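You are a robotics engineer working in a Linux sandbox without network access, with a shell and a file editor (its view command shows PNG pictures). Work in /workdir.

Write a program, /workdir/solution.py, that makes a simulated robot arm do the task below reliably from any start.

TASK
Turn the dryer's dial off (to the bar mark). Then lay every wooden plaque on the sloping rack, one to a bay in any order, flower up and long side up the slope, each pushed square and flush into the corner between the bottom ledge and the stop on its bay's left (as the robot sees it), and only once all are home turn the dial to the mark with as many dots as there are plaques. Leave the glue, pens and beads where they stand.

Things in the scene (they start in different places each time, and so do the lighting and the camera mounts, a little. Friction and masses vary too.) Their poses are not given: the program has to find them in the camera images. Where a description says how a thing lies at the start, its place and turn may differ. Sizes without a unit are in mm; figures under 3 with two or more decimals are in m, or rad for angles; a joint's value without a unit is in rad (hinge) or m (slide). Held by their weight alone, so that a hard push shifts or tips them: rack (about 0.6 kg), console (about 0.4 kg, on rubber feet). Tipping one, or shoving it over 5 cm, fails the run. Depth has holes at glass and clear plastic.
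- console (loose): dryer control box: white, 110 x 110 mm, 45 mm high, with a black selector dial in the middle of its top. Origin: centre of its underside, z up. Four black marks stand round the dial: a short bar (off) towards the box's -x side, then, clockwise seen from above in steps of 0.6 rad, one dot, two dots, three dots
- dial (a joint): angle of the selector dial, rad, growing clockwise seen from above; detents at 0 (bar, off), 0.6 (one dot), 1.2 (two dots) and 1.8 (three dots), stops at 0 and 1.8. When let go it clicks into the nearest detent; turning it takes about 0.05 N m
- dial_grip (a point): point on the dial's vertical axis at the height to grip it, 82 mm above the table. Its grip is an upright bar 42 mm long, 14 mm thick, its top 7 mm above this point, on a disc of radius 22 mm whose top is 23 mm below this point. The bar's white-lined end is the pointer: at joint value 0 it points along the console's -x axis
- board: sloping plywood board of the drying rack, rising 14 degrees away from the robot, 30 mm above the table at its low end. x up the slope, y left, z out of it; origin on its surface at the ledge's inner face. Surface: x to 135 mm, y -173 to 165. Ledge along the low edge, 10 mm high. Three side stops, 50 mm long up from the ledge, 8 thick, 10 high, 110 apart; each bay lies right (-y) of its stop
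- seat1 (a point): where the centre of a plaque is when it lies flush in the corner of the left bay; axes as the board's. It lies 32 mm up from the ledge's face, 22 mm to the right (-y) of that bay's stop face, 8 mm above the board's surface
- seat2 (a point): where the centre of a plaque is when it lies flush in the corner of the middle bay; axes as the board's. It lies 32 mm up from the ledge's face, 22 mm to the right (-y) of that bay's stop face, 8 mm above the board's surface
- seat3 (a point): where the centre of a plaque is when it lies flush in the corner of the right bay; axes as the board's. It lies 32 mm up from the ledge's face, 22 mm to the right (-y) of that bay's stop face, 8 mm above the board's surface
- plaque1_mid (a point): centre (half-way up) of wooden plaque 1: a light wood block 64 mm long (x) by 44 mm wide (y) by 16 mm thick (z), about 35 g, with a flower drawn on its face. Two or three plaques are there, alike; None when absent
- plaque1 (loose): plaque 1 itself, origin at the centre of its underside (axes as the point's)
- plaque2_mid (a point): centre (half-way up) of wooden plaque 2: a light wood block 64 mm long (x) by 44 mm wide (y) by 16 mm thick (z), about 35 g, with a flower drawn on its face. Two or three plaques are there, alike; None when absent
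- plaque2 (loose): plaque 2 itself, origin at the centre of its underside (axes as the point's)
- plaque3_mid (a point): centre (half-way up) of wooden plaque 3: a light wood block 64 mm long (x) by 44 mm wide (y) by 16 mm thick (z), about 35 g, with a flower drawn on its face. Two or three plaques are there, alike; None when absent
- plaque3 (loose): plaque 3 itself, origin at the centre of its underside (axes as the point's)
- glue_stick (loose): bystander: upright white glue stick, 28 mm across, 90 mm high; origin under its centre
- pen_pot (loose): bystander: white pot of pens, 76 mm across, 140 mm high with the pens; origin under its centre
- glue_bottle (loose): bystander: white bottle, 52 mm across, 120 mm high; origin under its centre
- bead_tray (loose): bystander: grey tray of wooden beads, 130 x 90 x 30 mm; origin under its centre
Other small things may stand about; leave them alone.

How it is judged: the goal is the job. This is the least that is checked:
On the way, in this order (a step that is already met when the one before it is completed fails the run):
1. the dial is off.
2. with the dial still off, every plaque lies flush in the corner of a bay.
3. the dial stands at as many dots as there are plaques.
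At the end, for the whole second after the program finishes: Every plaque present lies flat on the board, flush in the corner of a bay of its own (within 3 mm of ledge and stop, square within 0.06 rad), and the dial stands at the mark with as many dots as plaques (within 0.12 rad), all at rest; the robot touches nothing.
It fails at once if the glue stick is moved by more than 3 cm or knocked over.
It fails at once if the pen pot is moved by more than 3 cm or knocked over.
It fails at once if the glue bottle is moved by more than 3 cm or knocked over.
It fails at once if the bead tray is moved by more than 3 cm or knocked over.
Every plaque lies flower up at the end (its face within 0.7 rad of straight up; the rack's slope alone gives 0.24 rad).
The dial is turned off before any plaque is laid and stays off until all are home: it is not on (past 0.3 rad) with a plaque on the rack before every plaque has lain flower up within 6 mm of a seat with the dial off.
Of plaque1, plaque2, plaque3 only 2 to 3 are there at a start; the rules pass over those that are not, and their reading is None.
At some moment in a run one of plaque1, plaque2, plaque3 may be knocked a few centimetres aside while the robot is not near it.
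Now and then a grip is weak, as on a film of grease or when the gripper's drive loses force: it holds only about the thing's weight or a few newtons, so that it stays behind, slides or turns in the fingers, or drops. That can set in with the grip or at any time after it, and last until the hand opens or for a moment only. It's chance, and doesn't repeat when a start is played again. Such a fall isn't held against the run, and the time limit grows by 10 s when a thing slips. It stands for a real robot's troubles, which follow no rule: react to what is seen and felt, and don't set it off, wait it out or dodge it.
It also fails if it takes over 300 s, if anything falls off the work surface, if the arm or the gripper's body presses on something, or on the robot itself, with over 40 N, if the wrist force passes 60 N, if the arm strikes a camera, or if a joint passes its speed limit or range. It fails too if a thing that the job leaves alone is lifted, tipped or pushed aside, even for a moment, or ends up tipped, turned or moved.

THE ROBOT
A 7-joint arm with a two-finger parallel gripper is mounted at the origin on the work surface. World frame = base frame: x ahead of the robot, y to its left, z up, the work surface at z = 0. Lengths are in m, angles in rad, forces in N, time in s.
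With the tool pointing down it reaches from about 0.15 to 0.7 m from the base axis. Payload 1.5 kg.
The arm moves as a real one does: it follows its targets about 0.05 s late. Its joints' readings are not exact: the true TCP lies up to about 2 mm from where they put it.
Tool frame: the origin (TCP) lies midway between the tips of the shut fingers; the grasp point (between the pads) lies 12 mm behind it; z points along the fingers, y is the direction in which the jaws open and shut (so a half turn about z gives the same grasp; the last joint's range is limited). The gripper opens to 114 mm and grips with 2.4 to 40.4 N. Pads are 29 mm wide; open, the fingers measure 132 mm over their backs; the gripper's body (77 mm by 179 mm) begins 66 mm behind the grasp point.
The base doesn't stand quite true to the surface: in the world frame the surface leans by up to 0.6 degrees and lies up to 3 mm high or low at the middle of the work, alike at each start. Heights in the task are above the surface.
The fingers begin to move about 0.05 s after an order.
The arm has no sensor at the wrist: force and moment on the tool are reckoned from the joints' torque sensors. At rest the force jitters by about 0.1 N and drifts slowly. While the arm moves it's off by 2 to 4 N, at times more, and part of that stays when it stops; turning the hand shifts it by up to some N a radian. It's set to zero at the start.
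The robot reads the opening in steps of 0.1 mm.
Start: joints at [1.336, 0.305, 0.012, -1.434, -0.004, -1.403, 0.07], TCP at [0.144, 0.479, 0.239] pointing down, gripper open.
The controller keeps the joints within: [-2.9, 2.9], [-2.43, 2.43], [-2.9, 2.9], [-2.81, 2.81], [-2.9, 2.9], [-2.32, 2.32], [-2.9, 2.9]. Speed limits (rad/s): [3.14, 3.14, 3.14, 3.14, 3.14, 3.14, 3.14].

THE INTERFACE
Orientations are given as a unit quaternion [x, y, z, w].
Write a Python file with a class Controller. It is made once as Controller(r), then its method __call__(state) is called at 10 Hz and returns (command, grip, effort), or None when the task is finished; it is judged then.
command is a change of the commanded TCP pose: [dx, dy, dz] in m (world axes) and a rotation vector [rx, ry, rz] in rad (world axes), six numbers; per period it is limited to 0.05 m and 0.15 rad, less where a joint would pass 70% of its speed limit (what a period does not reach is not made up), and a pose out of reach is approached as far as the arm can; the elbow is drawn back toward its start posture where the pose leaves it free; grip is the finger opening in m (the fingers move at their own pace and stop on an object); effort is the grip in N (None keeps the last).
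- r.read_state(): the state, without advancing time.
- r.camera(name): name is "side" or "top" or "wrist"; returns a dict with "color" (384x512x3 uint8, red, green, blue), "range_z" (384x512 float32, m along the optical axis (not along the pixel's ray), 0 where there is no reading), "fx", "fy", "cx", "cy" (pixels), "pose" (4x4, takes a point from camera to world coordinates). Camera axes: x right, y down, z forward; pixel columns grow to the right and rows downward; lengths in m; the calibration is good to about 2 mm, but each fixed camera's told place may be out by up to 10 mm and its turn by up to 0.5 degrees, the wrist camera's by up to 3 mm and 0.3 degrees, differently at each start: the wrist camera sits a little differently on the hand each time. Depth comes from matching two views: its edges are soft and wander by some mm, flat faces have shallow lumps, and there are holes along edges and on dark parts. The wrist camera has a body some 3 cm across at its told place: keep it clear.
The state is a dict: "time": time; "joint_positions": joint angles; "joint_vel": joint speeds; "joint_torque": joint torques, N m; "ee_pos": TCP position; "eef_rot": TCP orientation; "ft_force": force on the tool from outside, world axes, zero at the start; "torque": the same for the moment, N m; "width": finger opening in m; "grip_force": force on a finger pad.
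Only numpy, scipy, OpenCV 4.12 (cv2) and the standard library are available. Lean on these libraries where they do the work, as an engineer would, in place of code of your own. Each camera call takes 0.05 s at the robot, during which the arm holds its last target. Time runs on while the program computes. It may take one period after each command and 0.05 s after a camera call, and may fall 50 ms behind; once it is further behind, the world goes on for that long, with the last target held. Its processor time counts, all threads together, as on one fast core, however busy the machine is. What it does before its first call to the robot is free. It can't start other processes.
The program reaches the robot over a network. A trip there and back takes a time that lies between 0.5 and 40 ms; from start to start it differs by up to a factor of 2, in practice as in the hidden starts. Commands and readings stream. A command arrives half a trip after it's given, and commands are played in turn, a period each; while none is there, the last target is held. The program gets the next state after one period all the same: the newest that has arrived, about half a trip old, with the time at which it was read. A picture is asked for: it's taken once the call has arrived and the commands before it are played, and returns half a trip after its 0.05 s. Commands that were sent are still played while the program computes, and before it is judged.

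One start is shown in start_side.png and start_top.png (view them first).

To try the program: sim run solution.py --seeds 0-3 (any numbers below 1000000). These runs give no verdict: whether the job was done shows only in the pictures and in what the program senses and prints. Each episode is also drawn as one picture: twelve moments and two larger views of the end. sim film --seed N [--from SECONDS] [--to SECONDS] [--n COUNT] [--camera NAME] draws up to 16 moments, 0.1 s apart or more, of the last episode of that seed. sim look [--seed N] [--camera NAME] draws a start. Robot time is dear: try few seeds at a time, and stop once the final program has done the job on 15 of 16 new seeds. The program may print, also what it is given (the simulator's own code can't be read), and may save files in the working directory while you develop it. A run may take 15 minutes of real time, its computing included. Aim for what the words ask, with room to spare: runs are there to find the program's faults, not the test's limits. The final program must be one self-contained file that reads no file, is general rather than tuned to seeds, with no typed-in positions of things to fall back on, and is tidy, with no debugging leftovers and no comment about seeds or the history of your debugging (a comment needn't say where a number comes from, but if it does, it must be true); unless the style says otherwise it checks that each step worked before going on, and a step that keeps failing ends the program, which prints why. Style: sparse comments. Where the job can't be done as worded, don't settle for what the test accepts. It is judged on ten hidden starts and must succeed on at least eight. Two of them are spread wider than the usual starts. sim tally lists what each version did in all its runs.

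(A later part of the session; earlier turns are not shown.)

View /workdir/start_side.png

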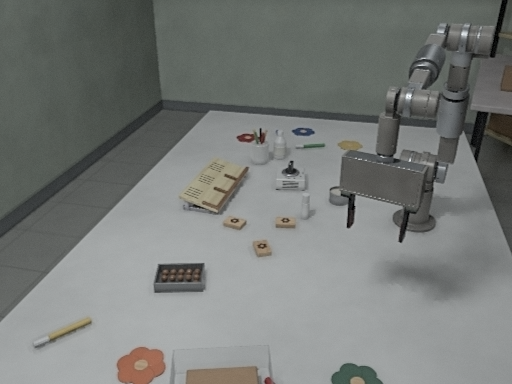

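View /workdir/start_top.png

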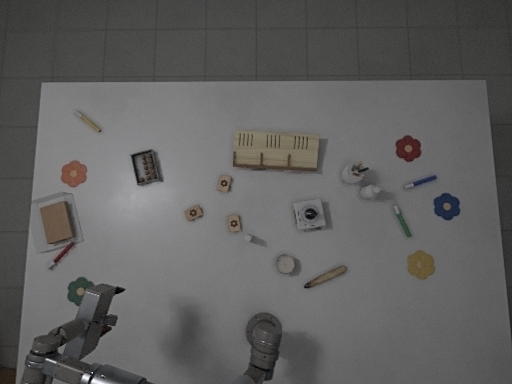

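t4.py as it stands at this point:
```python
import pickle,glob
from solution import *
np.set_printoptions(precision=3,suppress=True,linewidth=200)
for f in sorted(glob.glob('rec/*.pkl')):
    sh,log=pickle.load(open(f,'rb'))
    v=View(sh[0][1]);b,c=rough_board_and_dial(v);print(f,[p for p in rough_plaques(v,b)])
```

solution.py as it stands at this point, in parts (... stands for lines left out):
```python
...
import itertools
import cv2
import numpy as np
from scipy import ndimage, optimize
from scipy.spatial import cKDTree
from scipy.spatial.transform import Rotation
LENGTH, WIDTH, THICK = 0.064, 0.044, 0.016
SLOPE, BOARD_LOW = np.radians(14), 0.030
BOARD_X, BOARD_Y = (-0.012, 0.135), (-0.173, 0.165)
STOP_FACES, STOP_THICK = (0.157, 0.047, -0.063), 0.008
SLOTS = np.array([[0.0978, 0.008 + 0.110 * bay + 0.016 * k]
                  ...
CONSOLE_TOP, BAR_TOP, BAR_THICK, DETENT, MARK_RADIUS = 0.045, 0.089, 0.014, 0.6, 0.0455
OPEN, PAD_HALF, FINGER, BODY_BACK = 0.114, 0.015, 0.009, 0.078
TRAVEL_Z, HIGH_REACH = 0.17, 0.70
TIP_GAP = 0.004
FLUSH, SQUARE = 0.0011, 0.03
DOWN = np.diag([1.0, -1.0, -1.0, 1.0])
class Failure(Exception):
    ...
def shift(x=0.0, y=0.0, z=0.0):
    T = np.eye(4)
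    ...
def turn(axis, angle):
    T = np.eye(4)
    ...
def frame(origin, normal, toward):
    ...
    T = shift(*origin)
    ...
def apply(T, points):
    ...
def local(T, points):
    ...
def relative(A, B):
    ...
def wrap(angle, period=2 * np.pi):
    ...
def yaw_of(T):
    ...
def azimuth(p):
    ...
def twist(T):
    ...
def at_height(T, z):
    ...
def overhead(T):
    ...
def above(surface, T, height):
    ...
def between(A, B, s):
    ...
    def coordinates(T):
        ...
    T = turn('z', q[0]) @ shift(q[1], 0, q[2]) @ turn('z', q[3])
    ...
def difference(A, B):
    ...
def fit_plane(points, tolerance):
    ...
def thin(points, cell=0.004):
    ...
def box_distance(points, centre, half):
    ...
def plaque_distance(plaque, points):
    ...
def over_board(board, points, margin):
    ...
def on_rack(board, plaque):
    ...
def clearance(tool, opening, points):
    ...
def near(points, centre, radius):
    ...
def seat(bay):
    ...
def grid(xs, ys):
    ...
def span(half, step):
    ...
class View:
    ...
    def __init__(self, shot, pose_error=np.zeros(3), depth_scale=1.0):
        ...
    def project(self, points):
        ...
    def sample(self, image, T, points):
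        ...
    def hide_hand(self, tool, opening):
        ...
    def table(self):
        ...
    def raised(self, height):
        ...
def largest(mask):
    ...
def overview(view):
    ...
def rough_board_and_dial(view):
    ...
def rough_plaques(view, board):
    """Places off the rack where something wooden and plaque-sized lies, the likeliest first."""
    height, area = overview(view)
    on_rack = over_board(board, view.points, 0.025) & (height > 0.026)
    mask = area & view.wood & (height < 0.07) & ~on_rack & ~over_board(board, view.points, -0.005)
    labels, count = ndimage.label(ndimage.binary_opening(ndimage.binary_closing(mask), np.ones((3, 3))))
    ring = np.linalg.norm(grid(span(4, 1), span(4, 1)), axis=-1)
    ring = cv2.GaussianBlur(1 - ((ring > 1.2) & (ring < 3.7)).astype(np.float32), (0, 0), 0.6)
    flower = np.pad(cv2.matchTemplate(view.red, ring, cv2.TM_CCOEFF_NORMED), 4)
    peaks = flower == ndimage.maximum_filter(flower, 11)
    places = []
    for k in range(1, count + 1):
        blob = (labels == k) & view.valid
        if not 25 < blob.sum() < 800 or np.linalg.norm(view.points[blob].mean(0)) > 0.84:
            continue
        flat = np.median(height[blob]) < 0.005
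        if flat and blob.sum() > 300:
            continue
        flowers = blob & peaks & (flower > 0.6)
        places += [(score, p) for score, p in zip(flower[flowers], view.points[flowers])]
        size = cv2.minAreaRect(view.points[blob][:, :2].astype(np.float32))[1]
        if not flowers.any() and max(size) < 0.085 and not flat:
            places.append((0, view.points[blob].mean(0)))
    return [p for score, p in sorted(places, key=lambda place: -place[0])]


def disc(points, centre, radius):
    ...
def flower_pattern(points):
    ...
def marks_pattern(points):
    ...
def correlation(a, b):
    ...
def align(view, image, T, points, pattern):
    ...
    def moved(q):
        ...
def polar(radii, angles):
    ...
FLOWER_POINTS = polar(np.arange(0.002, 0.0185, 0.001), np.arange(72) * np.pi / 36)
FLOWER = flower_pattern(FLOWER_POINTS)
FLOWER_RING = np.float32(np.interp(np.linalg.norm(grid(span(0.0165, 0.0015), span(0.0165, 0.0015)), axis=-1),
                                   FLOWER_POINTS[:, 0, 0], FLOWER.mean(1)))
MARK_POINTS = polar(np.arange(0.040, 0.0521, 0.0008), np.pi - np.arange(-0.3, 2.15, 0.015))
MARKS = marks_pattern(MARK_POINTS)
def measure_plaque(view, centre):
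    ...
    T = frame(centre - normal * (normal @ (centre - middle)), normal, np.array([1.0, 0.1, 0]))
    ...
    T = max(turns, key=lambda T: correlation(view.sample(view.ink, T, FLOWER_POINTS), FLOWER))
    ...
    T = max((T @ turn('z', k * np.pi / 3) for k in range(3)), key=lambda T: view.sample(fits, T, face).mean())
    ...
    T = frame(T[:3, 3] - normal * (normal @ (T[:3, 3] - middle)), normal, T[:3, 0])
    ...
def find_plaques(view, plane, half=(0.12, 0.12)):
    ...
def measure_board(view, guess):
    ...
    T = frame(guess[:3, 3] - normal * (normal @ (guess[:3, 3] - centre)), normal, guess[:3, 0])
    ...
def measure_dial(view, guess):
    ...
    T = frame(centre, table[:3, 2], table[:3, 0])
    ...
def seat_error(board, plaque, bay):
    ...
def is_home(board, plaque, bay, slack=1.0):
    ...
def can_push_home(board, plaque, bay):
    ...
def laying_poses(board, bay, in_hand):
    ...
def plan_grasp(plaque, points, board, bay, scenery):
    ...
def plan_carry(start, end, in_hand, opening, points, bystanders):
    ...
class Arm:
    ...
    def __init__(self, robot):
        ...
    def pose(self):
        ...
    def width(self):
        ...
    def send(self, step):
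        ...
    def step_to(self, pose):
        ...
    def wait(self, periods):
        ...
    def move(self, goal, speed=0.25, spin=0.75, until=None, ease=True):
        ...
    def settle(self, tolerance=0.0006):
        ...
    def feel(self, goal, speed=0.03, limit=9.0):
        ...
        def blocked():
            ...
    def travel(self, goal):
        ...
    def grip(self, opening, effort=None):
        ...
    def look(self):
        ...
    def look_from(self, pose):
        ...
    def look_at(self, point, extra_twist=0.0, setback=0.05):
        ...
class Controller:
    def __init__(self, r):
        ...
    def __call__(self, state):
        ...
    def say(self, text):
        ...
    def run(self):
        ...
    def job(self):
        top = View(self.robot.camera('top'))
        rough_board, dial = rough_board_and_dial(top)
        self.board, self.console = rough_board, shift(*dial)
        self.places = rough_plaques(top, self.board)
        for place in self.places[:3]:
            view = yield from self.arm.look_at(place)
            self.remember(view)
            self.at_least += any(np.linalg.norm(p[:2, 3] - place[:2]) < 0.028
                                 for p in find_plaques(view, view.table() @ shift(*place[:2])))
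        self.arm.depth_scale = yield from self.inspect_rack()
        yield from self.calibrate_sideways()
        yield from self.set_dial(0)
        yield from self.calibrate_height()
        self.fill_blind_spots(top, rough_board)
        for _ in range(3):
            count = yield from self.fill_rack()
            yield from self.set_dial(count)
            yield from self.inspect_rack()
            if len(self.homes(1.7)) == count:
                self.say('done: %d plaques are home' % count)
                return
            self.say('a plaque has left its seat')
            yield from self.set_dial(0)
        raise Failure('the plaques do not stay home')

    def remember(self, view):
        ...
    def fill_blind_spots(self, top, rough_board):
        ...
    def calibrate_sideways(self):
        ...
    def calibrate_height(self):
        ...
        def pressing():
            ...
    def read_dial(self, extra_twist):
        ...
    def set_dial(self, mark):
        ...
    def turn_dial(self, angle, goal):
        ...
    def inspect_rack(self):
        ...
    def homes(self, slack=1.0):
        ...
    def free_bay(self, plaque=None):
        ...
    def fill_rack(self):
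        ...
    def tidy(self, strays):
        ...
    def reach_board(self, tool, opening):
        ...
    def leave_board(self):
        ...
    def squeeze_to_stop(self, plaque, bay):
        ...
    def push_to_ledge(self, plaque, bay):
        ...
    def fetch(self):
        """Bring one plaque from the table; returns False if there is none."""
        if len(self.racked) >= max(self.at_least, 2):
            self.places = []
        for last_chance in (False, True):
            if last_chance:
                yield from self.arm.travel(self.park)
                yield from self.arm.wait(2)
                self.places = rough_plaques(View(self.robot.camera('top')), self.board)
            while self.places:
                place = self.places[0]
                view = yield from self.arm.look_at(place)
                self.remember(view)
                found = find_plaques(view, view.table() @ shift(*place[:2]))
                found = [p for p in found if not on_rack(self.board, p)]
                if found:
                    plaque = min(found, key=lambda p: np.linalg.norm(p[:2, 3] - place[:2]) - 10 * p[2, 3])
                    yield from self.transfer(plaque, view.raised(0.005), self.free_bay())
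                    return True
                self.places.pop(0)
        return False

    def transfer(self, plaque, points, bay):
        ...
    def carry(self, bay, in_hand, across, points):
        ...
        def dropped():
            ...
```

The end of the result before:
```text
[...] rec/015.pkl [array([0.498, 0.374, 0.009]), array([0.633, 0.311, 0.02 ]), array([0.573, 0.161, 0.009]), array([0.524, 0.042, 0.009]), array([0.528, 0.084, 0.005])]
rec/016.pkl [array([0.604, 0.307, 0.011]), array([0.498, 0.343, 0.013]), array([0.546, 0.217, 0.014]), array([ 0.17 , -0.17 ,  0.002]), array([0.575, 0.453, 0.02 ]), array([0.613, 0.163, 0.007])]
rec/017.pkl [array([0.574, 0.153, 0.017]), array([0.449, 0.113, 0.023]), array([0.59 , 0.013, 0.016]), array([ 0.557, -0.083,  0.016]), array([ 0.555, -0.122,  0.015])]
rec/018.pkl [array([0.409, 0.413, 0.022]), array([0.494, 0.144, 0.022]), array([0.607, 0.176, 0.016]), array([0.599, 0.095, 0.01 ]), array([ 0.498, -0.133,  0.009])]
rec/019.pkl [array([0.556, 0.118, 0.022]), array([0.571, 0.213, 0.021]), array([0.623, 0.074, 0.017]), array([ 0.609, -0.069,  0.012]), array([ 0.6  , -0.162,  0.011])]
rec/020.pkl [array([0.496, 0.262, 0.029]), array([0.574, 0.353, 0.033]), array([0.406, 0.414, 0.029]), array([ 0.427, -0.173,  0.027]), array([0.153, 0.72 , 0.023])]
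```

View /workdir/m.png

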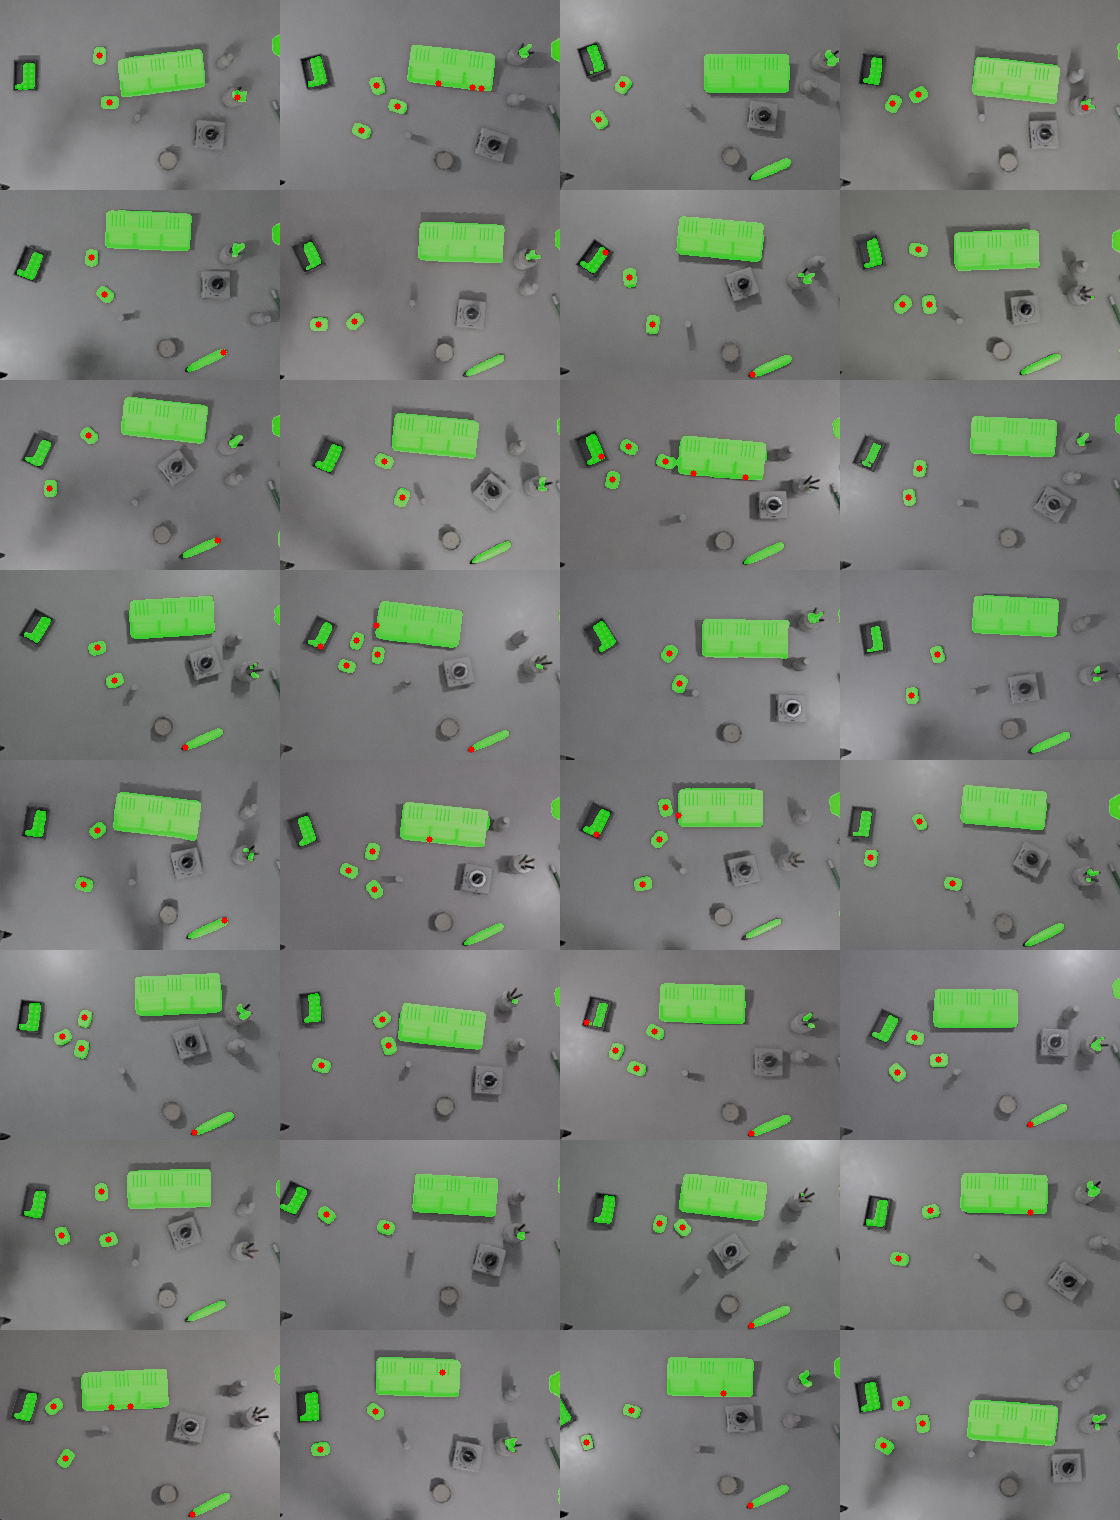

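```bash
cd /workdir; python3 - <<'E'
s=open('solution.py').read()
def rep(a,b,n=1):
    global s
    assert s.count(a)==n,(a,s.count(a))
    s=s.replace(a,b)
rep("~over_board(board, view.points, -0.005)","~over_board(board, view.points, 0.006)")
rep("ndimage.binary_closing(mask), np.ones((3, 3))","ndimage.binary_closing(mask), np.ones((6, 6))")
rep("if not 25 < blob.sum() < 800 or","if not 50 < blob.sum() < 1500 or")
rep("blob.sum() > 300","blob.sum() > 380")
rep("max(size) < 0.085","max(size) < 0.09")
rep("""                self.places = rough_plaques(View(self.robot.camera('top')), self.board)
""","""                top = View(self.robot.camera('top'))
                self.places = rough_plaques(top, rough_board_and_dial(top)[0])
""")
open('solution.py','w').write(s)
E
python3 t4.py; python3 - <<'E'
import pickle,glob
from solution import *
for f in sorted(glob.glob('rec/*.pkl'))[2:]:
  sh,log=pickle.load(open(f,'rb'))
  for s in sh[1:]:
    if s[0]=='top':
        v=View(s[1]);b,c=rough_board_and_dial(v);print(f,np.round((b-s[4])[:3,3],3),np.round(rough_plaques(v,b),2).tolist())
E
sed -n '/^# -* planning/,$p' solution.py
```

```text
rec/000.pkl [array([0.377, 0.457, 0.025]), array([0.653, 0.213, 0.017]), array([0.557, 0.164, 0.02 ])]
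rec/001.pkl [array([0.377, 0.457, 0.025]), array([0.653, 0.213, 0.017]), array([0.557, 0.164, 0.02 ])]
rec/002.pkl [array([0.485, 0.159, 0.011]), array([0.685, 0.2  , 0.002]), array([0.559, 0.471, 0.001])]
rec/003.pkl [array([0.377, 0.457, 0.025]), array([0.653, 0.213, 0.017]), array([0.557, 0.164, 0.02 ])]
rec/004.pkl [array([0.477, 0.105, 0.022]), array([0.562, 0.189, 0.022]), array([0.377, 0.249, 0.013])]
rec/005.pkl [array([0.389, 0.444, 0.026]), array([0.534, 0.354, 0.026])]
rec/006.pkl [array([0.624, 0.212, 0.017]), array([0.472, 0.16 , 0.017]), array([ 0.233, -0.309,  0.01 ])]
rec/007.pkl [array([0.356, 0.415, 0.008]), array([0.37 , 0.271, 0.008])]
rec/008.pkl [array([0.52, 0.29, 0.  ]), array([0.481, 0.394, 0.009])]
rec/009.pkl [array([0.498, 0.374, 0.009]), array([0.633, 0.311, 0.02 ]), array([0.573, 0.161, 0.009])]
rec/010.pkl [array([0.547, 0.277, 0.022]), array([0.429, 0.319, 0.028])]
rec/011.pkl [array([0.43 , 0.376, 0.025]), array([0.653, 0.227, 0.017]), array([ 0.237, -0.307,  0.014])]
rec/012.pkl [array([0.567, 0.182, 0.018]), array([0.417, 0.107, 0.022])]
rec/013.pkl [array([0.547, 0.277, 0.022]), array([0.429, 0.319, 0.028])]
rec/014.pkl [array([0.563, 0.196, 0.01 ]), array([0.429, 0.122, 0.022])]
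rec/015.pkl [array([0.498, 0.374, 0.009]), array([0.633, 0.311, 0.02 ]), array([0.573, 0.161, 0.009])]
rec/016.pkl [array([0.604, 0.307, 0.011]), array([0.498, 0.343, 0.013]), array([0.546, 0.217, 0.014]), array([0.575, 0.453, 0.02 ])]
rec/017.pkl [array([0.574, 0.153, 0.017]), array([0.449, 0.113, 0.023])]
rec/018.pkl [array([0.409, 0.413, 0.022]), array([0.494, 0.144, 0.022]), array([0.607, 0.176, 0.016])]
rec/019.pkl [array([0.556, 0.118, 0.022]), array([0.571, 0.213, 0.021])]
rec/020.pkl [array([0.496, 0.262, 0.029]), array([0.574, 0.353, 0.033]), array([0.406, 0.414, 0.029])]
rec/002.pkl [-0.003  0.011 -0.011] []
rec/005.pkl [ 0.005 -0.007  0.008] []
rec/006.pkl [ 0.004 -0.001 -0.001] []
rec/007.pkl [ 0.003 -0.005 -0.002] []
rec/008.pkl [-0.003 -0.001 -0.01 ] []
rec/010.pkl [0.011 0.005 0.008] []
rec/011.pkl [ 0.002 -0.004 -0.002] [[0.24, -0.31, 0.02]]
rec/012.pkl [-0.007 -0.001  0.003] [[0.54, 0.41, 0.02]]
rec/013.pkl [0.011 0.002 0.008] []
rec/014.pkl [0.001 0.007 0.004] []
rec/017.pkl [-0.004 -0.008  0.007] []
rec/019.pkl [0.001 0.008 0.005] []
# ---------------------------------------------------------------- planning

def seat_error(board, plaque, bay):
    """Gap to the ledge, gap to the stop, skew, and whether the plaque lies flat on the board."""
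    p = relative(board @ seat(bay), plaque)
    return p[0, 3], -p[1, 3], wrap(yaw_of(p), np.pi), abs(p[2, 3]) < 0.003 and p[2, 2] > np.cos(0.07)


def is_home(board, plaque, bay, slack=1.0):
    ledge, stop, skew, flat = seat_error(board, plaque, bay)
    return flat and max(ledge, stop) < FLUSH * slack and min(ledge, stop) > -0.004 and abs(skew) < SQUARE * slack


def can_push_home(board, plaque, bay):
    ledge, stop, skew, flat = seat_error(board, plaque, bay)
    sweep = abs(np.sin(skew)) * LENGTH / 2
    return flat and abs(skew) < 0.5 and -0.004 < ledge < 0.05 and -0.004 < stop < 0.026 - sweep


def laying_poses(board, bay, in_hand):
    """Tool poses that set the held plaque down clear of the corner, then slide it to one side of it."""
    options = []
    for half_turn in (0, np.pi):
        hand = turn('z', half_turn) @ np.linalg.inv(in_hand)
        by_the_ends = abs(in_hand[1, 0]) > 0.7
        gaps = [(0.016, 0.004), (0.016, 0.0)] if by_the_ends else [(0.004, 0.016), (0.0, 0.016)]
        options.append([board @ seat(bay) @ shift(x, -y) @ hand for x, y in gaps])
    return min(options, key=lambda poses: abs(twist(poses[0])))


def plan_grasp(plaque, points, board, bay, scenery):
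    """The grasp with the most room, both where the plaque lies and where it will be laid."""
    points = near(points, plaque[:3, 3], 0.17)
    points = points[plaque_distance(plaque, points) > 0.004]
    scenery = near(scenery, (board @ seat(bay))[:3, 3], 0.22)
    scenery = scenery[~over_board(board, scenery, 0.008)]
    options = []
    for across, along, pitch, tip, margin in itertools.product(
            (WIDTH, LENGTH), (0, -0.008, 0.008), (0, -0.25, 0.25, -0.5, 0.5), (TIP_GAP, 0.008, 0.0115), (0.018, 0.009)):
        penalty = (0.0015 * (across == LENGTH) + 0.2 * abs(along) + 0.008 * abs(pitch)
                   + 0.45 * (tip - TIP_GAP) + 0.0005 * (margin < 0.018))
        grasp = (plaque @ turn('z', np.pi / 2 * (across == LENGTH))
                 @ shift(along, 0, tip + PAD_HALF * abs(np.sin(pitch))) @ turn('y', pitch) @ DOWN)
        options.append((penalty, min(grasp, grasp @ turn('z', np.pi), key=lambda T: abs(twist(T))), across, margin))
    best = (-np.inf,)
    for penalty, grasp, across, margin in sorted(options, key=lambda option: option[0]):
        if 0.006 - penalty <= best[0]:
            break
        laying = laying_poses(board, bay, relative(grasp, plaque))[1]
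        room = min(clearance(grasp, across + margin, points), clearance(laying, across + 0.006, scenery), 0.006)
        score = min(room, margin / 2) - penalty - 0.01 * (room < 0.0005)
        if score > best[0]:
            best = score, room, grasp, across, across + margin
    return best[1:]


def plan_carry(start, end, in_hand, opening, points, bystanders):
    """A low way to above the bay that keeps clear of things, and passes over none if it can."""
    a, b = start[:3, 3], end[:3, 3]
    side = np.cross([0, 0, 1], b - a) / (np.linalg.norm((b - a)[:2]) + 1e-6)
    points = thin(near(points, (a + b) / 2, np.linalg.norm(b - a) / 2 + 0.2), 0.006)
    tree = cKDTree(bystanders[:, :2])
    options = []
    for rise, detour in itertools.product((0.03, 0.045, 0.065, 0.09), (0, -0.04, 0.04, -0.08, 0.08)):
        z = max(a[2], b[2]) + rise
        path = [at_height(start, z), at_height(end, z)]
        if detour:
            path.insert(1, shift(*side * detour) @ between(*path, 0.5))
        poses = [between(p, q, s) for p, q in zip(path, path[1:]) for s in np.linspace(0, 1, 15 // (len(path) - 1))]
        overflight = tree.query([T[:2, 3] for T in poses])[0].min() < 0.045
        options.append((rise + 0.3 * abs(detour) + 0.05 * overflight, path, poses))
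    for _, path, poses in sorted(options, key=lambda option: option[0]):
        for T in poses:
            close = near(points, T[:3, 3], 0.14)
            if clearance(T, opening, close) < 0.006 or plaque_distance(T @ in_hand, close).min(initial=1) < 0.009:
                break
        else:
            return path
    return [overhead(start), overhead(end)]


# ---------------------------------------------------------------- the arm

class Arm:
    """Motions, as generators that yield one command a period."""

    def __init__(self, robot):
        self.robot = robot
        self.state = robot.read_state()
        self.target = self.pose
        self.opening, self.effort = OPEN, 10.0
        self.camera_error, self.depth_scale = np.zeros(3), 1.0

    @property
    def pose(self):
        T = shift(*self.state['ee_pos'])
        T[:3, :3] = Rotation.from_quat(self.state['eef_rot']).as_matrix()
        return T

    @property
    def width(self):
        return self.state['width']

    def send(self, step):
        yield step, self.opening, self.effort

    def step_to(self, pose):
        step, self.target = difference(self.target, pose), pose
        yield from self.send(step)

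    def wait(self, periods):
        for _ in range(periods):
            yield from self.send(np.zeros(6))

    def move(self, goal, speed=0.25, spin=0.75, until=None, ease=True):
        """Go at the given mean speeds; returns False if `until` cut the motion short."""
        start = self.target
        poses = [between(start, goal, s) for s in (0, 0.25, 0.5, 0.75, 1)]
        way = np.sum([np.abs(difference(p, q)) for p, q in zip(poses, poses[1:])], 0)
        distance, angle = np.linalg.norm(way[:3]), np.linalg.norm(way[3:])
        periods = int(np.ceil(10 * max(distance / speed, angle / spin, 3.4 * np.sqrt(distance) * ease, 0.1)))
        for s in np.arange(1, periods + 1) / periods:
            yield from self.step_to(between(start, goal, s ** 3 * (10 - 15 * s + 6 * s * s) if ease else s))
            if until and until():
                return False
        return True

    def settle(self, tolerance=0.0006):
        """Let the arm stop swinging, then trim the command toward where it should stand."""
        for _ in range(5):
            errors = []
            while len(errors) < 3 or (np.ptp(errors[-3:], axis=0)[:3].max() > 0.0005 and len(errors) < 12):
                yield from self.wait(1)
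                errors.append(difference(self.pose, self.target))
            error = np.mean(errors[-3:], 0)
            size = max(np.linalg.norm(error[:3]), np.linalg.norm(error[3:]) / 10)
            if size < tolerance:
                return
            # A small error is mostly joint friction, which the arm works off by itself.
            small = size < 0.002
            for _ in range(4):
                yield from self.send(np.clip(error * (0.1 if small else 0.2), -0.005, 0.005))
            if small:
                return
        if size > 0.008:
            raise Failure('the arm cannot reach %s' % np.round(self.target[:3, 3], 3))

    def feel(self, goal, speed=0.03, limit=9.0):
        """Move until the goal or until something resists; returns True at the goal."""
        way = goal[:3, 3] - self.target[:3, 3]
        way = way / (np.linalg.norm(way) + 1e-9)
        rest = self.state['ft_force']

        def blocked():
            return (rest - self.state['ft_force']) @ way > limit
        if (yield from self.move(goal, speed, until=blocked, ease=False)):
            yield from self.wait(2)
            if not blocked():
                return True
        yield from self.move(shift(*-way * 0.0015) @ self.pose, ease=False)
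        return False

    def travel(self, goal):
        """Go over the top of everything on the table."""
        if self.target[2, 3] < 0.15:
            yield from self.move(overhead(self.target))
        if goal[2, 3] < 0.15:
            yield from self.move(overhead(goal))
            yield from self.wait(1)
        yield from self.move(goal)

    def grip(self, opening, effort=None):
        self.opening, self.effort = opening, effort or self.effort
        yield from self.wait(2)
        for _ in range(30):
            before = self.width
            yield from self.wait(1)
            if abs(self.width - before) < 0.00025:
                break

    def look(self):
        view = View(self.robot.camera('wrist'), self.camera_error, self.depth_scale)
        view.hide_hand(self.pose, self.width)
        return view

    def look_from(self, pose):
        if self.target[2, 3] < 0.15:
            yield from self.move(overhead(self.target))
        self.opening = OPEN
        if np.abs(difference(self.target, pose)).max() > 0.006:
            yield from self.travel(pose)
        if self.width < OPEN - 0.002:
            yield from self.grip(OPEN)
        yield from self.settle(0.003)
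        return self.look()

    def look_at(self, point, extra_twist=0.0, setback=0.05):
        """Take a picture with the camera nearly above the point."""
        hand = turn('z', azimuth(point) + extra_twist)
        spot = point[:2] - setback * hand[:2, 0]
        spot = spot * np.clip(np.linalg.norm(spot), 0.27, 0.68) / np.linalg.norm(spot)
        return (yield from self.look_from(shift(*spot, TRAVEL_Z) @ hand @ DOWN))


# ---------------------------------------------------------------- the job

class Controller:
    def __init__(self, r):
        self.robot = r
        self.arm = Arm(r)
        self.park = self.arm.pose
        self.board = self.console = None
        self.scenery = np.zeros((0, 3))
        self.racked, self.rack_points = [], np.zeros((0, 3))
        self.places, self.at_least = [], 0
        self.pushes, self.transfers = [0, 0, 0], 0
        self.script = self.run()

    def __call__(self, state):
        self.arm.state = state
        return next(self.script, None)

    def say(self, text):
        print('%5.1f s: %s' % (self.arm.state['time'], text))

    def run(self):
        try:
            yield from self.job()
        except Failure as failure:
            self.say('stopped: %s' % failure)
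            self.arm.target = self.arm.pose
            yield from self.arm.move(overhead(self.arm.target), 0.1)

    def job(self):
        top = View(self.robot.camera('top'))
        rough_board, dial = rough_board_and_dial(top)
        self.board, self.console = rough_board, shift(*dial)
        self.places = rough_plaques(top, self.board)
        for place in self.places[:3]:
            view = yield from self.arm.look_at(place)
            self.remember(view)
            self.at_least += any(np.linalg.norm(p[:2, 3] - place[:2]) < 0.028
                                 for p in find_plaques(view, view.table() @ shift(*place[:2])))
        self.arm.depth_scale = yield from self.inspect_rack()
        yield from self.calibrate_sideways()
        yield from self.set_dial(0)
        yield from self.calibrate_height()
        self.fill_blind_spots(top, rough_board)
        for _ in range(3):
            count = yield from self.fill_rack()
            yield from self.set_dial(count)
            yield from self.inspect_rack()
            if len(self.homes(1.7)) == count:
                self.say('done: %d plaques are home' % count)
                return
            self.say('a plaque has left its seat')
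            yield from self.set_dial(0)
        raise Failure('the plaques do not stay home')

    def remember(self, view):
        """Keep what stands higher than a plaque as scenery to steer round."""
        self.scenery = thin(np.vstack([self.scenery, view.raised(0.023)]))

    def fill_blind_spots(self, top, rough_board):
        """Add what only the top camera has seen, moved by that camera's error at the rack."""
        points = top.raised(0.04) + self.board[:3, 3] - rough_board[:3, 3]
        points = points[(points[:, 2] < 0.15) & (points[:, 0] > 0.2)]
        unseen = cKDTree(self.scenery[:, :2]).query(points[:, :2])[0] > 0.02
        self.scenery = np.vstack([self.scenery, points[unseen]])

    # ------------------------------------------------------------ calibration

    def calibrate_sideways(self):
        """Seen with the hand turned both ways, the dial seems to move by the camera's error."""
        seen, turns = [], []
        for extra_twist in (np.pi / 2, -np.pi / 2):
            view, _ = yield from self.read_dial(extra_twist)
            self.remember(view)
            seen.append(self.console[:3, 3])
            turns.append(view.pose[:3, :3])
        error = (seen[0] - seen[1]) * [0.5, 0.5, 0]
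        if np.linalg.norm(error) > 0.009:
            raise Failure('two pictures of the dial disagree')
        self.arm.camera_error += turns[0].T @ error

    def calibrate_height(self):
        """Touch the board to learn how far the camera's heights are off."""
        arm = self.arm
        yield from self.inspect_rack()
        spot = self.board @ shift(0.04, STOP_FACES[1] - 0.04) @ DOWN
        arm.opening = 0.01
        yield from arm.move(spot @ shift(z=-0.014), 0.15)
        yield from arm.settle(0.001)
        rest, heights = arm.state['ft_force'], []

        def pressing():
            heights.append(relative(self.board, arm.pose)[2, 3])
            return (arm.state['ft_force'] - rest) @ self.board[:3, 2] > 6
        missed = yield from arm.move(spot @ shift(z=0.01), 0.008, until=pressing, ease=False)
        yield from arm.move(spot @ shift(z=-0.03), 0.08)
        if missed or abs(heights[-1]) > 0.008:
            raise Failure('the board is not where the camera shows it')
        arm.camera_error -= arm.look().pose[:3, :3].T @ self.board[:3, 2] * heights[-1]

    # ------------------------------------------------------------ the dial

    def read_dial(self, extra_twist):
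        for setback in (0.05, 0.11, 0.01):
            view = yield from self.arm.look_at(self.console[:3, 3], extra_twist, setback)
            reading = measure_dial(view, self.console[:3, 3])
            if reading:
                self.console = reading[0]
                return view, reading[1]
        raise Failure('cannot read the dial')

    def set_dial(self, mark):
        goal = mark * DETENT
        for tries_left in range(5, -1, -1):
            _, angle = yield from self.read_dial(np.clip(twist(self.arm.target), -np.pi / 2, np.pi / 2))
            self.say('dial reads %.2f, wanted %.2f' % (angle, goal))
            if abs(angle - goal) < 0.08:
                return
            if tries_left:
                yield from self.turn_dial(angle, np.clip(goal, 0.02, 3 * DETENT - 0.02))
        raise Failure('the dial does not turn to mark %d' % mark)

    def turn_dial(self, angle, goal):
        arm = self.arm
        axis = self.console @ shift(z=BAR_TOP - CONSOLE_TOP - 0.015)
        middle = min((axis @ turn('z', half_turn - (angle + goal) / 2) for half_turn in (0, np.pi)),
                     key=lambda T: abs(twist(T)))
        start, end = (middle @ turn('z', sign * (goal - angle) / 2) @ DOWN for sign in (1, -1))
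        arm.opening = 0.034
        yield from arm.travel(start @ shift(z=-0.026))
        yield from arm.settle(0.001)
        if (yield from arm.feel(start, 0.04)):
            yield from arm.settle()
            rest = arm.state['ft_force'][2]
            yield from arm.grip(0.0, 15)
            if abs(arm.width - BAR_THICK) < 0.004:
                # Leaning on the dial keeps the light console from turning with it.
                periods, sink = 6 + int(abs(goal - angle) / 0.07), 0.0
                for s in np.r_[np.zeros(5), np.linspace(0, 1, periods), np.ones(3)]:
                    lack = 8 - (arm.state['ft_force'][2] - rest)
                    sink = np.clip(sink + np.clip(4e-5 * lack, -0.0005, 0.0005), -0.002, 0.005)
                    yield from arm.step_to(shift(z=-sink) @ between(start, end, s * s * (3 - 2 * s)))
                yield from arm.move(end, 0.01)
        yield from arm.grip(0.034)
        yield from arm.move(arm.target @ shift(z=-0.03))

    # ------------------------------------------------------------ the rack

    def inspect_rack(self):
        """Measure the board and the plaques on it; returns the board's apparent scale."""
        for dx, dy in ((0, 0), (0.015, 0.05), (-0.03, -0.05)):
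            view = yield from self.arm.look_from(self.board @ shift(dx - 0.01, dy + 0.015, 0.138) @ DOWN)
            reading = measure_board(view, self.board)
            if reading:
                break
        else:
            raise Failure('cannot make out the rack')
        self.board, scale = reading
        self.remember(view)
        found = find_plaques(view, self.board @ shift(0.06), (0.10, 0.20))
        self.racked = [p for p in found if on_rack(self.board, p)]
        self.rack_points = view.raised(0.005)
        return scale

    def homes(self, slack=1.0):
        return {bay: k for k, plaque in enumerate(self.racked) for bay in range(3)
                if is_home(self.board, plaque, bay, slack if self.pushes[bay] < 4 else 1.7)}

    def free_bay(self, plaque=None):
        """An empty bay, chosen so that no plaque has to be carried over another."""
        others = [relative(self.board, p)[:3, 3] for p in self.racked if p is not plaque]
        free = [bay for bay in range(3)
                if all(p[0] > 0.115 or not -0.105 < p[1] - STOP_FACES[bay] < 0.015 for p in others)]
        if not free:
            return None
        if plaque is not None:
            return min(free, key=lambda bay: abs(seat_error(self.board, plaque, bay)[1] - 0.016))
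        return free[:max(max(self.at_least, 2) - len(self.racked), 1)][-1]

    def fill_rack(self):
        """Look, do the one thing most needed, look again; returns the number of plaques."""
        for _ in range(40):
            yield from self.inspect_rack()
            homes = self.homes()
            strays = [p for k, p in enumerate(self.racked) if k not in homes.values()]
            if strays:
                yield from self.tidy(strays)
            elif len(homes) == 3:
                return 3
            elif not (yield from self.fetch()):
                yield from self.inspect_rack()
                if len(self.homes(1.3)) == len(self.racked) == len(homes):
                    if len(homes) < max(self.at_least, 2):
                        raise Failure('found only %d plaques' % len(homes))
                    return len(homes)
        raise Failure('the plaques will not go home')

    def tidy(self, strays):
        for plaque, bay in itertools.product(strays, range(3)):
            if can_push_home(self.board, plaque, bay) and bay == self.free_bay(plaque):
                ledge, stop, skew, _ = seat_error(self.board, plaque, bay)
                self.say('bay %d: %.1f mm from the ledge, %.1f mm from the stop, skew %.3f'
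                         % (bay + 1, ledge * 1000, stop * 1000, skew))
                self.pushes[bay] += 1
                if self.pushes[bay] > 10:
                    raise Failure('the plaque in bay %d will not go flush' % (bay + 1))
                if ledge < 0.007 and (stop >= FLUSH or abs(skew) >= SQUARE):
                    return (yield from self.squeeze_to_stop(plaque, bay))
                return (yield from self.push_to_ledge(plaque, bay))
        for plaque in sorted(strays, key=lambda p: -relative(self.board, p)[2, 3]):
            if self.free_bay(plaque) is not None:
                return (yield from self.transfer(plaque, self.rack_points, self.free_bay(plaque)))
        raise Failure('no bay is free for a plaque lying askew on the rack')

    def reach_board(self, tool, opening):
        arm = self.arm
        arm.opening = opening
        yield from arm.move(tool @ shift(z=-0.022), 0.15)
        yield from arm.grip(opening)
        yield from arm.settle()
        arrived = yield from arm.feel(tool)
        if arrived:
            yield from arm.settle()
        return arrived

    def leave_board(self):
        yield from self.arm.move(above(self.board, self.arm.target, 0.03), 0.1)

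    def squeeze_to_stop(self, plaque, bay):
        """Close the fingers on plaque and stop together, which puts no net push on the rack."""
        arm = self.arm
        _, stop, skew, _ = seat_error(self.board, plaque, bay)
        closed = WIDTH + STOP_THICK
        tool = self.board @ shift(0.031, STOP_FACES[bay] + STOP_THICK - closed / 2, TIP_GAP) @ DOWN
        if (yield from self.reach_board(tool, min(closed + 2 * (stop + 0.025 * abs(skew) + 0.005), OPEN))):
            for opening in np.arange(arm.opening, closed - 0.004, -0.004):
                arm.opening, arm.effort = opening, 5
                yield from arm.wait(1)
            yield from arm.grip(closed - 0.008)
            self.say('plaque and stop together measure %.1f mm' % (arm.width * 1000))
            yield from arm.grip(arm.width + 0.008)
        yield from self.leave_board()

    def push_to_ledge(self, plaque, bay):
        """Push down the slope with the edges of both fingers, which also squares the plaque."""
        arm = self.arm
        ledge, stop, skew, _ = seat_error(self.board, plaque, bay)
        overrun = 0.0003 * min(self.pushes[bay], 6)
        flush = self.board @ seat(bay) @ shift(LENGTH / 2 + PAD_HALF, -stop, TIP_GAP + 0.001)
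        if (yield from self.reach_board(flush @ shift(ledge + 0.025 * abs(skew) + 0.006) @ DOWN, 0.016)):
            yield from arm.feel(flush @ shift(0.003) @ DOWN, 0.025)
            yield from arm.feel(flush @ shift(-overrun) @ DOWN, 0.008, 6)
            yield from arm.wait(2)
            yield from arm.move(shift(*self.board[:3, 0] * 0.004) @ arm.target, 0.02)
        yield from self.leave_board()

    # ------------------------------------------------------------ fetching

    def fetch(self):
        """Bring one plaque from the table; returns False if there is none."""
        if len(self.racked) >= max(self.at_least, 2):
            self.places = []
        for last_chance in (False, True):
            if last_chance:
                yield from self.arm.travel(self.park)
                yield from self.arm.wait(2)
                top = View(self.robot.camera('top'))
                self.places = rough_plaques(top, rough_board_and_dial(top)[0])
            while self.places:
                place = self.places[0]
                view = yield from self.arm.look_at(place)
                self.remember(view)
                found = find_plaques(view, view.table() @ shift(*place[:2]))
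                found = [p for p in found if not on_rack(self.board, p)]
                if found:
                    plaque = min(found, key=lambda p: np.linalg.norm(p[:2, 3] - place[:2]) - 10 * p[2, 3])
                    yield from self.transfer(plaque, view.raised(0.005), self.free_bay())
                    return True
                self.places.pop(0)
        return False

    def transfer(self, plaque, points, bay):
        arm = self.arm
        points = np.vstack([points, self.scenery[~over_board(self.board, self.scenery, 0.008)]])
        room, grasp, across, opening = plan_grasp(plaque, points, self.board, bay, self.scenery)
        self.transfers += 1
        if self.transfers > 14:
            raise Failure('cannot get the plaques into their bays')
        self.say('plaque at %s goes to bay %d, held across %d mm with %.1f mm of room'
                 % (np.round(plaque[:2, 3], 3), bay + 1, across * 1000, room * 1000))
        if room < 0.0005:
            self.say('no room for the fingers there yet')
            self.places = self.places[1:] + self.places[:1]
            return
        in_hand = relative(grasp, plaque)
        arm.opening = opening
        yield from arm.travel(above(plaque, grasp, 0.04))
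        yield from arm.settle()
        seen = measure_plaque(arm.look(), (plaque @ shift(z=THICK))[:3, 3])
        if seen is None or np.linalg.norm(seen[:3, 3] - plaque[:3, 3]) > 0.006:
            self.say('the plaque has moved')
            return
        grasp = shift(*(seen[:3, 3] - plaque[:3, 3])) @ grasp
        yield from arm.move(above(plaque, grasp, 0.02), 0.08)
        yield from arm.wait(2)
        if (yield from arm.feel(grasp)):
            yield from arm.settle(0.001)
            yield from arm.grip(0.0, 15)
        if abs(arm.width - across) > 0.004:
            self.say('missed the grasp')
            yield from arm.grip(opening)
            yield from arm.move(above(plaque, arm.target, 0.04), 0.1)
            return
        points = np.vstack([points, self.rack_points])
        points = points[plaque_distance(plaque, points) > 0.006]
        if (yield from self.carry(bay, in_hand, across, points)):
            if self.places and not on_rack(self.board, plaque):
                self.places.pop(int(np.argmin([np.linalg.norm(p[:2] - plaque[:2, 3]) for p in self.places])))
        else:
            self.say('lost the plaque')
            self.places.insert(0, arm.pose[:3, 3])

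    def carry(self, bay, in_hand, across, points):
        arm = self.arm

        def dropped():
            return arm.width < across - 0.008
        bystanders = self.scenery[~over_board(self.board, self.scenery, 0.015)]
        laying = laying_poses(self.board, bay, in_hand)[0]
        yield from arm.move(arm.target @ shift(z=-0.015), 0.06, until=dropped)
        for pose in plan_carry(arm.target, laying, in_hand, across, points, bystanders):
            if dropped() or not (yield from arm.move(pose, 0.18, until=dropped)):
                return False
        if not (yield from arm.move(above(self.board, laying, 0.02), 0.1, until=dropped)):
            return False
        yield from arm.settle()
        tool, view = arm.pose, arm.look()
        held = find_plaques(view, tool @ in_hand, (0.045, 0.04))
        held = [p for p in held if plaque_distance(p, tool[:3, 3]) < 0.012 and p[:3, 2] @ tool[:3, 2] < -0.7]
        if dropped():
            return False
        if held:
            in_hand = relative(tool, held[0])
        down, flush = laying_poses(self.board, bay, in_hand)
        yield from arm.move(above(self.board, down, 0.018), 0.05)
        yield from arm.wait(2)
        if (yield from arm.feel(above(self.board, down, 0.005), 0.025, 7)):
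            if held:
                yield from arm.feel(above(self.board, flush, 0.005), 0.008, 6)
            yield from arm.feel(above(self.board, arm.target, -0.0045), 0.012, 7)
        yield from arm.grip(across + 0.007)
        yield from self.leave_board()
        return True
```

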